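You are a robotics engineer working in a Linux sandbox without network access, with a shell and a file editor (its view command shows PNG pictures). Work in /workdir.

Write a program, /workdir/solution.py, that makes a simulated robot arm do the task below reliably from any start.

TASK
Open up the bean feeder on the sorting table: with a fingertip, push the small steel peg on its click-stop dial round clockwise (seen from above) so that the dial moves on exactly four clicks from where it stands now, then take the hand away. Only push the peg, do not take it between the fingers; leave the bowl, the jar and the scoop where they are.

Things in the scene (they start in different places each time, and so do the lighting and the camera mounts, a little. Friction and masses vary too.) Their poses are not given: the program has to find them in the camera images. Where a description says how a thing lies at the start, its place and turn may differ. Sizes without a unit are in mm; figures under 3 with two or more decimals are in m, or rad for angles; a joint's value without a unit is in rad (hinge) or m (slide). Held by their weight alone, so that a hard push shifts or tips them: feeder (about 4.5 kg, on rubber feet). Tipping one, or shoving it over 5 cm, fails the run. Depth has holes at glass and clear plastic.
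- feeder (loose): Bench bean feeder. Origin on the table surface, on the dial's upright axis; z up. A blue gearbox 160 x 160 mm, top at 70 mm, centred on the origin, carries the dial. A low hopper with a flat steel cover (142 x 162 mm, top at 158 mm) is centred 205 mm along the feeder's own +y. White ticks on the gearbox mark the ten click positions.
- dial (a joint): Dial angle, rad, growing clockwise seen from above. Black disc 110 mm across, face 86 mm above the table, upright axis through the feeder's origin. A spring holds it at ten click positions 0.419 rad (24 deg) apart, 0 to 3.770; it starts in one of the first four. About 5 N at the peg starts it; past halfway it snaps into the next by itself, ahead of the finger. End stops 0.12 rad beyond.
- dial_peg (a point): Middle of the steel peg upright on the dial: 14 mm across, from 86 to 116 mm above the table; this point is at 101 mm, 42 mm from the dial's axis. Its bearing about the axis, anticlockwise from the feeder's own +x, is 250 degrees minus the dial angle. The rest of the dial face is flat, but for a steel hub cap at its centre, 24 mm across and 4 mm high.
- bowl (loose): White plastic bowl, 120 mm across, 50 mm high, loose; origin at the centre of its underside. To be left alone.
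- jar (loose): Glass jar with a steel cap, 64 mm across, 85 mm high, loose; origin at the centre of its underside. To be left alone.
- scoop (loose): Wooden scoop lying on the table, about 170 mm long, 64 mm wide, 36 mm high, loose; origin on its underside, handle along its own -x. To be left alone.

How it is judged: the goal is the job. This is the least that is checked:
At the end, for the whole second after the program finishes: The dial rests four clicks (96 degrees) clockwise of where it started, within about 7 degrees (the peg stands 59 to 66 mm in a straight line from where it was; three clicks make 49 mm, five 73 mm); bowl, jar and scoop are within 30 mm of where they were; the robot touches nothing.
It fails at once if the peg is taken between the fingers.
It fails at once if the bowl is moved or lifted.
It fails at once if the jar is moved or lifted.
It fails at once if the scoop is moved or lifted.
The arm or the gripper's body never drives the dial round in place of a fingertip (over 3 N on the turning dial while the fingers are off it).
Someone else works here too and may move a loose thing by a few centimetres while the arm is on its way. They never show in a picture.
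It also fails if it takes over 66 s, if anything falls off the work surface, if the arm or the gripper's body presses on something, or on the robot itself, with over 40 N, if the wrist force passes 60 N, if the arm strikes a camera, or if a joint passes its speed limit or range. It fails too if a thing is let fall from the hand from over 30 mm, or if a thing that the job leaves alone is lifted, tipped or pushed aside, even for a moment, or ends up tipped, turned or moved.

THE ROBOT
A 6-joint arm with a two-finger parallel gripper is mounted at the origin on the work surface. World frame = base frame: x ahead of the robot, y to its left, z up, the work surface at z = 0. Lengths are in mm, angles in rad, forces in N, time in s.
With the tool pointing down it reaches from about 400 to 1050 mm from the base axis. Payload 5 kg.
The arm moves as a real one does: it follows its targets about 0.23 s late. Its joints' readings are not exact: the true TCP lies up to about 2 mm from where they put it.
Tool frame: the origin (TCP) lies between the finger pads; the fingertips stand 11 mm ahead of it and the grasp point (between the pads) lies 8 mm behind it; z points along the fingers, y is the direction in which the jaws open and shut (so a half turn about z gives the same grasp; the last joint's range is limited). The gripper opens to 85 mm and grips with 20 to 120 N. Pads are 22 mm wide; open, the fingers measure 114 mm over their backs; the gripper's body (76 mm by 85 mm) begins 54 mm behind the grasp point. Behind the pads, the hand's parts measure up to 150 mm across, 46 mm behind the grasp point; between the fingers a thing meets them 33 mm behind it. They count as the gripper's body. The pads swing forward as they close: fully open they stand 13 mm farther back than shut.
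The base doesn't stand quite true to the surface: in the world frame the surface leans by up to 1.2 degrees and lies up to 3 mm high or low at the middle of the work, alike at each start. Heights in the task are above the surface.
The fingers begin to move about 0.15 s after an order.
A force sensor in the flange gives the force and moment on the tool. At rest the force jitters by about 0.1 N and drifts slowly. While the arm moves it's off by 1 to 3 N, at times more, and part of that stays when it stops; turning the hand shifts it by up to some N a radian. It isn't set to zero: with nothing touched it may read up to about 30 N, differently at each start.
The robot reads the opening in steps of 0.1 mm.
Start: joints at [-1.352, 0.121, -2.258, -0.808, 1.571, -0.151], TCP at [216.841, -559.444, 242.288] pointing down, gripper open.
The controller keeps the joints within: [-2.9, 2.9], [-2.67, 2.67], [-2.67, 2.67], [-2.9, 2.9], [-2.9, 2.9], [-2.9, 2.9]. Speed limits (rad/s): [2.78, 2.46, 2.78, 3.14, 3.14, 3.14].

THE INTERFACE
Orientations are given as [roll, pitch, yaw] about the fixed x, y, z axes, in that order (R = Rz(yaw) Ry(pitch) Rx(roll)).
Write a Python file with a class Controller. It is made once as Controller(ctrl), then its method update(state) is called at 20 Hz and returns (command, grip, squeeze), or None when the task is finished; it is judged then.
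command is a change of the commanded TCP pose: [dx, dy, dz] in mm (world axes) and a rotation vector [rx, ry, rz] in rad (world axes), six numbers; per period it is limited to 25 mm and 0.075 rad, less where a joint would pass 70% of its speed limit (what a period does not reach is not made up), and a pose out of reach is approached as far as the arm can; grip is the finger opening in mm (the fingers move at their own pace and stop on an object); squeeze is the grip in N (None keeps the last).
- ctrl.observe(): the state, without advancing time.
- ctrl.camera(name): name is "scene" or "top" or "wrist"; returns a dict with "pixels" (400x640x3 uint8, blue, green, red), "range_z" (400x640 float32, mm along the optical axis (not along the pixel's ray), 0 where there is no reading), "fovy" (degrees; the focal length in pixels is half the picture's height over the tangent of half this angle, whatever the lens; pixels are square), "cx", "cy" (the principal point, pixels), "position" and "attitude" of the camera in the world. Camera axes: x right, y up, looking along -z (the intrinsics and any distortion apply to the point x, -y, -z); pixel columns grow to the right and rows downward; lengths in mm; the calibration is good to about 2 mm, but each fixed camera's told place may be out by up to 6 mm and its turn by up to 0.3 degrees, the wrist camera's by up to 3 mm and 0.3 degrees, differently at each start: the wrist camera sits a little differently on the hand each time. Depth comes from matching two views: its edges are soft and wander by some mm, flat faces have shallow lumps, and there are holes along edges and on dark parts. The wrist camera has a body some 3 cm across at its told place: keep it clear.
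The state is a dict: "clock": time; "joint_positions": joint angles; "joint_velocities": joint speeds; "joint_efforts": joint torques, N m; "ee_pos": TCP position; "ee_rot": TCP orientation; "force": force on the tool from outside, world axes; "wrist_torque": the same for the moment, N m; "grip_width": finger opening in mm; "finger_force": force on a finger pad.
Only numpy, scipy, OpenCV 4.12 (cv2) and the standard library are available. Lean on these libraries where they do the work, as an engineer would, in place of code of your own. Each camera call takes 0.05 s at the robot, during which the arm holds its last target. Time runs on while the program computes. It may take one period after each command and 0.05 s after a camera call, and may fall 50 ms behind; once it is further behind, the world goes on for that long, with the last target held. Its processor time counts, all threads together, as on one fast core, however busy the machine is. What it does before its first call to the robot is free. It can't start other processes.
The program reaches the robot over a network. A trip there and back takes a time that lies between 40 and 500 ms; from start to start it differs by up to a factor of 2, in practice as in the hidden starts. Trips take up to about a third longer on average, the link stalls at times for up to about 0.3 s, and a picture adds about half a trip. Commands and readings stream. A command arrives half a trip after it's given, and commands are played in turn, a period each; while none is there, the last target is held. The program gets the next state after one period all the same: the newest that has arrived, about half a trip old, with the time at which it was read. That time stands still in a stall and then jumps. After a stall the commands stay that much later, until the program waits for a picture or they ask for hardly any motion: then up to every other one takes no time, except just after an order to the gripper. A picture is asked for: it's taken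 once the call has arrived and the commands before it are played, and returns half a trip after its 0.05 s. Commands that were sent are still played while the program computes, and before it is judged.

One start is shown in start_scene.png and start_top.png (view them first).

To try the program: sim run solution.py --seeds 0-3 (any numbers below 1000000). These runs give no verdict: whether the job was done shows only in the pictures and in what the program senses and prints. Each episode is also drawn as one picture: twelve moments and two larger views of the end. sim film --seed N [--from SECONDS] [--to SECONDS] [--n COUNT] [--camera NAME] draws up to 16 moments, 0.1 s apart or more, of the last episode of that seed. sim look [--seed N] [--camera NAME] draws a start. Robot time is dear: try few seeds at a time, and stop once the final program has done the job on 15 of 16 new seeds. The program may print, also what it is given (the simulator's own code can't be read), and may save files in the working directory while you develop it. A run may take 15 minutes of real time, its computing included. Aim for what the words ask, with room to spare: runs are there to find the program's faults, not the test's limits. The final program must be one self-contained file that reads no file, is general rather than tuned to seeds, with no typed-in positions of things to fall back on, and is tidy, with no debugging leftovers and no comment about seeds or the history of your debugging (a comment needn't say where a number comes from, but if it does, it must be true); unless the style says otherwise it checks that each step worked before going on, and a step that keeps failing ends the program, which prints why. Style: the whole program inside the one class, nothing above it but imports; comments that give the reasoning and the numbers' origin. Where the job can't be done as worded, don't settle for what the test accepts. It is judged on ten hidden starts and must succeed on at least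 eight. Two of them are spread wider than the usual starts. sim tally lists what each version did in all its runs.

View /workdir/start_scene.png

View /workdir/start_top.png

```bash
cd /workdir; ls -la; sim --help; sim run --help; sim look --help; sim film --help; nproc
```

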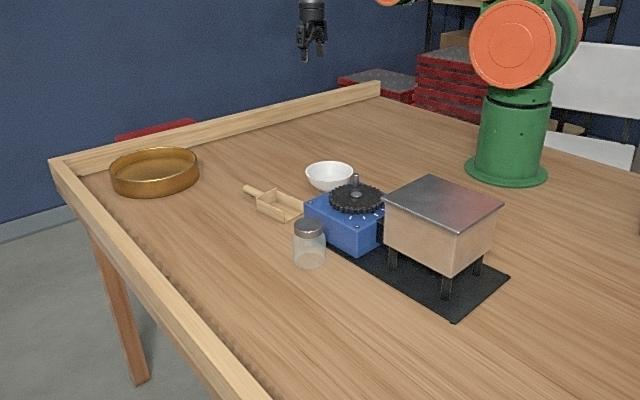

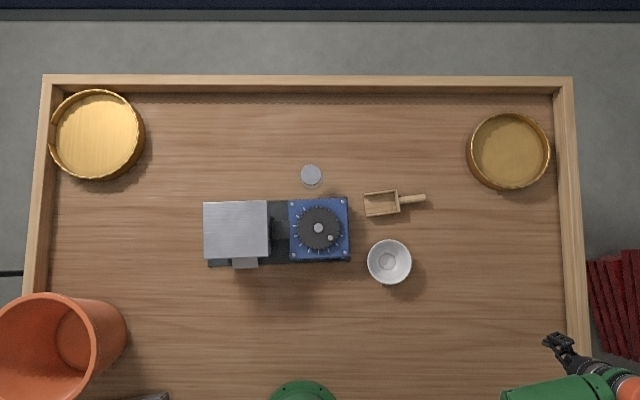

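```text
total 712
drwxr-xr-x  3 agent agent   4096 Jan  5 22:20 .
drwxr-xr-x 23 root  root    4096 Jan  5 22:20 ..
drwxr-xr-x  2 agent agent   4096 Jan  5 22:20 pics
-rw-r--r--  1 agent agent 389904 Jan  1  1970 start_scene.png
-rw-r--r--  1 agent agent 321162 Jan  1  1970 start_top.png
usage: sim [-h] {run,look,film,tally} ...

positional arguments:
  {run,look,film,tally}

options:
  -h, --help            show this help message and exit
usage: sim run [-h] [--seeds SEEDS] [--film] program

positional arguments:
  program

options:
  -h, --help     show this help message and exit
  --seeds SEEDS
  --film
usage: sim look [-h] [--seed SEED] [--camera CAMERA]

options:
  -h, --help       show this help message and exit
  --seed SEED
  --camera CAMERA
usage: sim film [-h] [--seed SEED] [--from START] [--to STOP] [--n N]
                [--camera CAMERA]

options:
  -h, --help       show this help message and exit
  --seed SEED
  --from START
  --to STOP
  --n N
  --camera CAMERA
4
```

```bash
cd /workdir; ls -la . pics; sim tally; for s in 1 2 3 4 5 6; do sim look --seed $s --camera top; done; sim look --seed 1 --camera wrist; ls pics; python3 -c "import cv2,scipy,numpy;print(cv2.__version__,scipy.__version__,numpy.__version__)"; python3 -c "import matplotlib"
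```

```text
.:
total 712
drwxr-xr-x  3 agent agent   4096 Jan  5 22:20 .
drwxr-xr-x 23 root  root    4096 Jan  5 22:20 ..
drwxr-xr-x  2 agent agent   4096 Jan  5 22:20 pics
-rw-r--r--  1 agent agent 389904 Jan  1  1970 start_scene.png
-rw-r--r--  1 agent agent 321162 Jan  1  1970 start_top.png

pics:
total 8
drwxr-xr-x 2 agent agent 4096 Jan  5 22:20 .
drwxr-xr-x 3 agent agent 4096 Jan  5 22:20 ..
no runs yet
picture: /workdir/pics/look_1.png
picture: /workdir/pics/look_2.png
picture: /workdir/pics/look_3.png
picture: /workdir/pics/look_4.png
picture: /workdir/pics/look_5.png
picture: /workdir/pics/look_6.png
picture: /workdir/pics/look_7.png
look_1.png
look_2.png
look_3.png
look_4.png
look_5.png
look_6.png
look_7.png
4.12.0 1.16.1 2.3.5
Traceback (most recent call last):
  File "<string>", line 1, in <module>
    import matplotlib
ModuleNotFoundError: No module named 'matplotlib'
```

```bash
cd /workdir; python3 -c "
import cv2,numpy as np
I=[cv2.imread(f'pics/look_{i}.png') for i in range(1,8)];print([i.shape for i in I])
I.append(I[-1]*0)
cv2.imwrite('m.png',np.vstack([np.hstack(I[i:i+2]) for i in range(0,8,2)]))"
```

View /workdir/m.png

```text
[(400, 640, 3), (400, 640, 3), (400, 640, 3), (400, 640, 3), (400, 640, 3), (400, 640, 3), (400, 640, 3)]
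```

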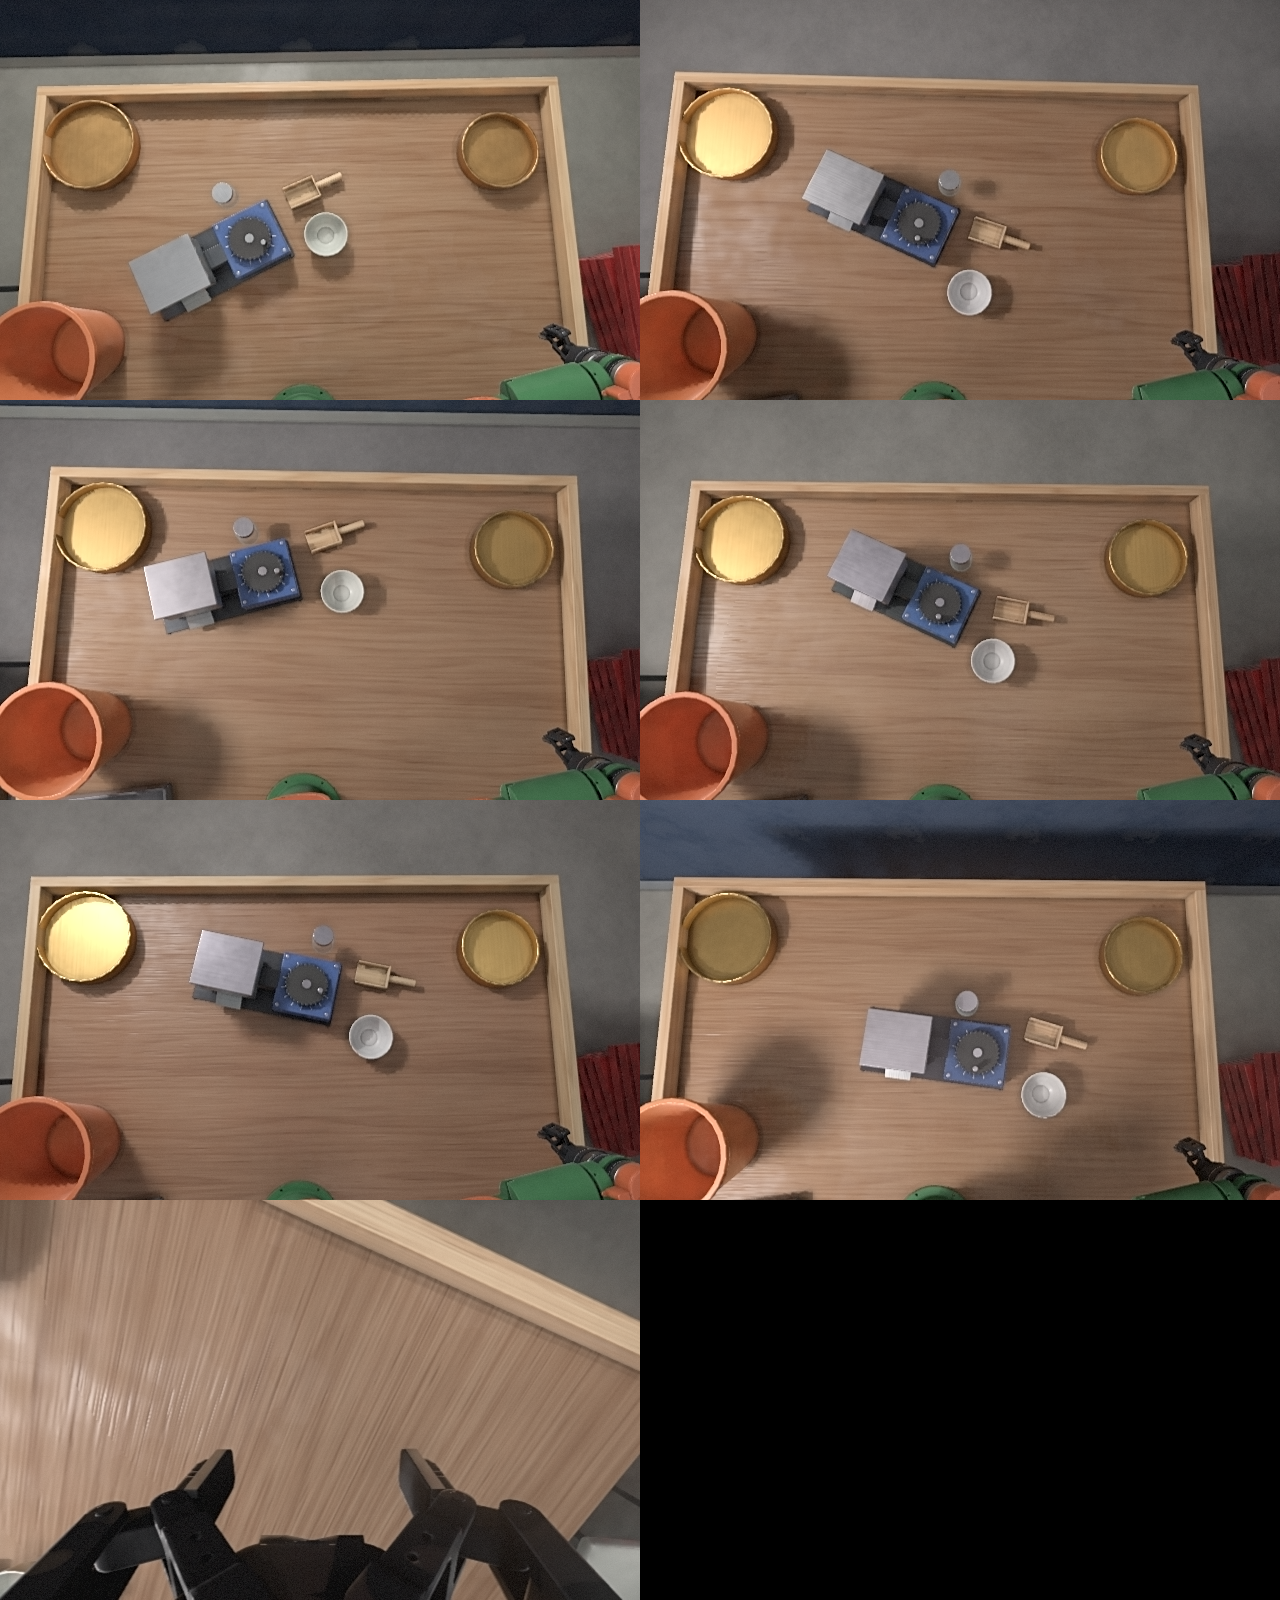

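```bash
cd /workdir; mkdir -p data; cat > probe.py <<'E'
import numpy as np, cv2, pickle, time
from scipy.spatial.transform import Rotation as R
class Controller:
    def __init__(s,ctrl):
        s.c=ctrl; s.st=ctrl.observe(); s.p=np.array(s.st['ee_pos'],float); s.R=R.from_euler('xyz',s.st['ee_rot']); s.g=s.run(); s.d=[]
    def update(s,st):
        s.st=st
        c=next(s.g,None)
        return None if c is None else (c,0,40)
    def shot(s,n):
        c=s.c.camera(n); s.d.append((n,c,s.c.observe()))
        print(n,{k:v for k,v in c.items() if k not in('pixels','range_z')},s.st); return c
    def move(s,p,Q,T):
        n=int(T*20); d=p-s.p; r=(Q*s.R.inv()).as_rotvec(); u=np.diff((1-np.cos(np.linspace(0,np.pi,n+1)))/2)
        for k in u: yield np.r_[d*k,r*k]
        s.p=p;s.R=Q
        for i in range(25): yield np.zeros(6)
    def run(s):
        s.shot('scene');s.shot('wrist');c=s.shot('top')
        h=cv2.cvtColor(c['pixels'],cv2.COLOR_BGR2HSV); z=c['range_z']; f=200/np.tan(np.radians(c['fovy'])/2)
        v,u=np.mgrid[:400,:640]
        P=np.stack([(u-c['cx'])/f*z,-(v-c['cy'])/f*z,-z],-1)@R.from_euler('xyz',c['attitude']).as_matrix().T+c['position']
        m=(h[...,0]>100)&(h[...,0]<125)&(h[...,1]>90)&(abs(P[...,2]-70)<25)
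        o=P[m].mean(0);print(o)
        y0=s.st['ee_rot'][2]
        Q=R.from_euler('xyz',[np.pi,0,y0+1.2])
        yield from s.move(s.p+[0,0,60],s.R,.6)
        yield from s.move(np.r_[o[:2],280],Q,3)
        s.shot('wrist');s.shot('top');s.shot('scene')
        for z in (220,180,150):
            yield from s.move(np.r_[o[:2],z],Q,1)
            s.shot('wrist')
        s.shot('scene')
        pickle.dump(s.d,open('data/probe_%d.pkl'%o[0],'wb'))
E
sim run probe.py --seeds 1; ls data pics
```

```text
seed 1: ran (15.72 s)
  peaks (forces smoothed over 0.04 s; joint_speed as a share of its limit): {'wrist_N': 0.81, 'joint_speed': 0.33}
  printed:
    scene {'fovy': 45.42190532709159, 'cx': 329.3833654154823, 'cy': 202.516516990361, 'position': array([1120.93481407,  583.25185884,  513.06841596]), 'attitude': array([ 1.07982144, -0.00804385,  2.42243453])} {'clock': 0.0, 'joint_positions': array([-1.35210511,  0.12128259, -2.25866395, -0.80826196,  1.57080336,
           -0.15109179]), 'joint_velocities': array([-0.00088065,  0.00061629, -0.00276735, -0.00082967,  0.00368981,
            0.00281215]), 'joint_efforts': array([ 7.83619434e-01, -5.31621300e+01,  3.14444669e+01, -9.94409485e+00,
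            1.68211133e-02,  3.83019459e-03]), 'ee_pos': array([ 216.7670768 , -559.12140591,  241.80431774]), 'ee_rot': array([-3.14145201e+00,  8.77076242e-04, -1.20101326e+00]), 'force': array([  1.55357767, -10.97362143,  -4.83912337]), 'wrist_torque': array([0.03097201, 0.00384483, 0.01120409]), 'finger_force': 0.0, 'grip_width': 85.41}
    wrist {'fovy': 71.29010702217126, 'cx': 322.8886645482534, 'cy': 199.49261784474868, 'position': array([ 241.43400425, -626.62506799,  374.02346404]), 'attitude': array([-2.86478857e-01,  1.21863600e-03, -2.77135111e+00])} {'clock': 0.0, 'joint_positions': array([-1.35210511,  0.12128259, -2.25866395, -0.80826196,  1.57080336,
           -0.15109179]), 'joint_velocities': array([-0.00088065,  0.00061629, -0.00276735, -0.00082967,  0.00368981,
            0.00281215]), 'joint_efforts': array([ 7.83619434e-01, -5.31621300e+01,  3.14444669e+01, -9.94409485e+00,
            1.68211133e-02,  3.83019459e-03]), 'ee_pos': array([ 216.7670768 , -559.12140591,  241.80431774]), 'ee_rot': array([-3.14145201e+00,  8.77076242e-04, -1.20101326e+00]), 'force': array([  1.55357767, -10.97362143,  -4.83912337]), 'wrist_torque': array([0.03097201, 0.00384483, 0.01120409]), 'finger_force': 0.0, 'grip_width': 85.41}
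    top {'fovy': 49.35699596231535, 'cx': 320.63070575355584, 'cy': 204.8157252597244, 'position': array([ 408.34114489,  -35.30414848, 1235.8212036 ]), 'attitude': array([ 0.14806297, -0.00870934, -1.59070742])} {'clock': 0.0, 'joint_positions': array([-1.35210511,  0.12128259, -2.25866395, -0.80826196,  1.57080336,
           -0.15109179]), 'joint_velocities': array([-0.00088065,  0.00061629, -0.00276735, -0.00082967,  0.00368981,
            0.00281215]), 'joint_efforts': array([ 7.83619434e-01, -5.31621300e+01,  3.14444669e+01, -9.94409485e+00,
            1.68211133e-02,  3.83019459e-03]), 'ee_pos': array([ 216.7670768 , -559.12140591,  241.80431774]), 'ee_rot': array([-3.14145201e+00,  8.77076242e-04, -1.20101326e+00]), 'force': array([  1.55357767, -10.97362143,  -4.83912337]), 'wrist_torque': array([0.03097201, 0.00384483, 0.01120409]), 'finger_force': 0.0, 'grip_width': 85.41}
    [497.49924035 139.02181216  66.79253031]
    wrist {'fovy': 71.29010702217126, 'cx': 322.8886645482534, 'cy': 199.49261784474868, 'position': array([569.18338022, 137.25672509, 412.7507952 ]), 'attitude': array([-2.84829870e-01,  9.71791293e-04, -1.57134906e+00])} {'clock': 6.525, 'joint_positions': array([ 0.09622025, -0.17506242, -2.41859973, -0.67373911,  1.570557  ,
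            0.09722306]), 'joint_velocities': array([-9.44245232e-04, -8.87625026e-04, -3.94927473e-04, -1.68980930e-03,
           -1.48351937e-03, -2.50529790e-05]), 'joint_efforts': array([ 5.22771897, -8.87586656, 43.28364732, -9.96758703, -0.78000069,
            0.49204266]), 'ee_pos': array([497.57244517, 138.69145085, 280.55274582]), 'ee_rot': array([ 3.14145134e+00, -1.01664049e-03, -1.00286415e-03]), 'force': array([ 2.41339126, -7.03728534, -4.87231369]), 'wrist_torque': array([-0.0150792 ,  0.07001859, -0.09848261]), 'finger_force': 0.0, 'grip_width': 0.0}
    top {'fovy': 49.35699596231535, 'cx': 320.63070575355584, 'cy': 204.8157252597244, 'position': array([ 408.34114489,  -35.30414848, 1235.8212036 ]), 'attitude': array([ 0.14806297, -0.00870934, -1.59070742])} {'clock': 6.525, 'joint_positions': array([ 0.09622025, -0.17506242, -2.41859973, -0.67373911,  1.570557  ,
            0.09722306]), 'joint_velocities': array([-9.44245232e-04, -8.87625026e-04, -3.94927473e-04, -1.68980930e-03,
           -1.48351937e-03, -2.50529790e-05]), 'joint_efforts': array([ 5.22771897, -8.87586656, 43.28364732, -9.96758703, -0.78000069,
            0.49204266]), 'ee_pos': array([497.57244517, 138.69145085, 280.55274582]), 'ee_rot': array([ 3.14145134e+00, -1.01664049e-03, -1.00286415e-03]), 'force': array([ 2.41339126, -7.03728534, -4.87231369]), 'wrist_torque': array([-0.0150792 ,  0.07001859, -0.09848261]), 'finger_force': 0.0, 'grip_width': 0.0}
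    scene {'fovy': 45.42190532709159, 'cx': 329.3833654154823, 'cy': 202.516516990361, 'position': array([1120.93481407,  583.25185884,  513.06841596]), 'attitude': array([ 1.07982144, -0.00804385,  2.42243453])} {'clock': 6.525, 'joint_positions': array([ 0.09622025, -0.17506242, -2.41859973, -0.67373911,  1.570557  ,
            0.09722306]), 'joint_velocities': array([-9.44245232e-04, -8.87625026e-04, -3.94927473e-04, -1.68980930e-03,
           -1.48351937e-03, -2.50529790e-05]), 'joint_efforts': array([ 5.22771897, -8.87586656, 43.28364732, -9.96758703, -0.78000069,
            0.49204266]), 'ee_pos': array([497.57244517, 138.69145085, 280.55274582]), 'ee_rot': array([ 3.14145134e+00, -1.01664049e-03, -1.00286415e-03]), 'force': array([ 2.41339126, -7.03728534, -4.87231369]), 'wrist_torque': array([-0.0150792 ,  0.07001859, -0.09848261]), 'finger_force': 0.0, 'grip_width': 0.0}
    wrist {'fovy': 71.29010702217126, 'cx': 322.8886645482534, 'cy': 199.49261784474868, 'position': array([569.20121855, 137.27741302, 352.73353745]), 'attitude': array([-2.84864167e-01,  9.68465196e-04, -1.57132064e+00])} {'clock': 9.2417, 'joint_positions': array([ 0.09625953, -0.01415953, -2.48541836, -0.901428  ,  1.57053654,
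            0.09725134]), 'joint_velocities': array([-0.0022109 ,  0.00217485, -0.00248539,  0.00105392, -0.00259749,
           -0.00113029]), 'joint_efforts': array([  4.29604228, -16.68087396,  21.41887305,  -9.96592983,
            -0.62206154,   0.49661921]), 'ee_pos': array([497.58302412, 138.70801306, 220.53281267]), 'ee_rot': array([ 3.14142785e+00, -9.86169353e-04, -9.91855036e-04]), 'force': array([ 2.57364644, -6.37055523, -4.40510785]), 'wrist_torque': array([-0.01331171,  0.06616427, -0.09675104]), 'finger_force': 0.0, 'grip_width': 0.0}
    wrist {'fovy': 71.29010702217126, 'cx': 322.8886645482534, 'cy': 199.49261784474868, 'position': array([569.21364566, 137.27833483, 312.73069218]), 'attitude': array([-2.84865865e-01,  9.68297748e-04, -1.57132112e+00])} {'clock': 11.6583, 'joint_positions': array([ 0.09624702,  0.11949261, -2.51326106, -1.06293323,  1.57055872,
            0.09722744]), 'joint_velocities': array([-0.00040407, -0.00218722, -0.00059393,  0.00196728, -0.00376968,
           -0.00175436]), 'joint_efforts': array([  3.10410701, -22.1684687 ,  16.7549083 ,  -9.96136248,
            -0.42780782,   0.50170397]), 'ee_pos': array([497.60513601, 138.70866708, 180.54457293]), 'ee_rot': array([ 3.14145091e+00, -9.94341861e-04, -9.80472335e-04]), 'force': array([ 3.59346725, -7.00354144, -4.6430405 ]), 'wrist_torque': array([-0.0142707 ,  0.05850539, -0.08704752]), 'finger_force': 0.0, 'grip_width': 0.0}
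    wrist {'fovy': 71.29010702217126, 'cx': 322.8886645482534, 'cy': 199.49261784474868, 'position': array([569.20638054, 137.27722656, 282.71328349]), 'attitude': array([-2.84896571e-01,  9.65366871e-04, -1.57132179e+00])} {'clock': 14.0667, 'joint_positions': array([ 0.09624298,  0.23113225, -2.52428981, -1.18555429,  1.57056456,
            0.09724638]), 'joint_velocities': array([ 2.84921132e-03, -2.39286258e-03,  4.82992654e-04, -3.50529066e-05,
            3.51412638e-03, -2.17173722e-03]), 'joint_efforts': array([  1.95478811, -26.5729156 ,  13.27204928,  -9.96050742,
            -0.21624637,   0.49441002]), 'ee_pos': array([497.5865234 , 138.70609928, 150.52061961]), 'ee_rot': array([ 3.14145213e+00, -9.46672702e-04, -1.00344168e-03]), 'force': array([ 3.27831739, -6.51615228, -4.30591462]), 'wrist_torque': array([-0.01542232,  0.05482753, -0.09083295]), 'finger_force': 0.0, 'grip_width': 0.0}
    scene {'fovy': 45.42190532709159, 'cx': 329.3833654154823, 'cy': 202.516516990361, 'position': array([1120.93481407,  583.25185884,  513.06841596]), 'attitude': array([ 1.07982144, -0.00804385,  2.42243453])} {'clock': 14.0667, 'joint_positions': array([ 0.09624298,  0.23113225, -2.52428981, -1.18555429,  1.57056456,
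            0.09724638]), 'joint_velocities': array([ 2.84921132e-03, -2.39286258e-03,  4.82992654e-04, -3.50529066e-05,
            3.51412638e-03, -2.17173722e-03]), 'joint_efforts': array([  1.95478811, -26.5729156 ,  13.27204928,  -9.96050742,
            -0.21624637,   0.49441002]), 'ee_pos': array([497.5865234 , 138.70609928, 150.52061961]), 'ee_rot': array([ 3.14145213e+00, -9.46672702e-04, -1.00344168e-03]), 'force': array([ 3.27831739, -6.51615228, -4.30591462]), 'wrist_torque': array([-0.01542232,  0.05482753, -0.09083295]), 'finger_force': 0.0, 'grip_width': 0.0}
seed 1 drawn, picture: /workdir/pics/film_1_1.png
1 run
data:
probe_497.pkl

pics:
film_1_1.png
look_1.png
look_2.png
look_3.png
look_4.png
look_5.png
look_6.png
look_7.png
```

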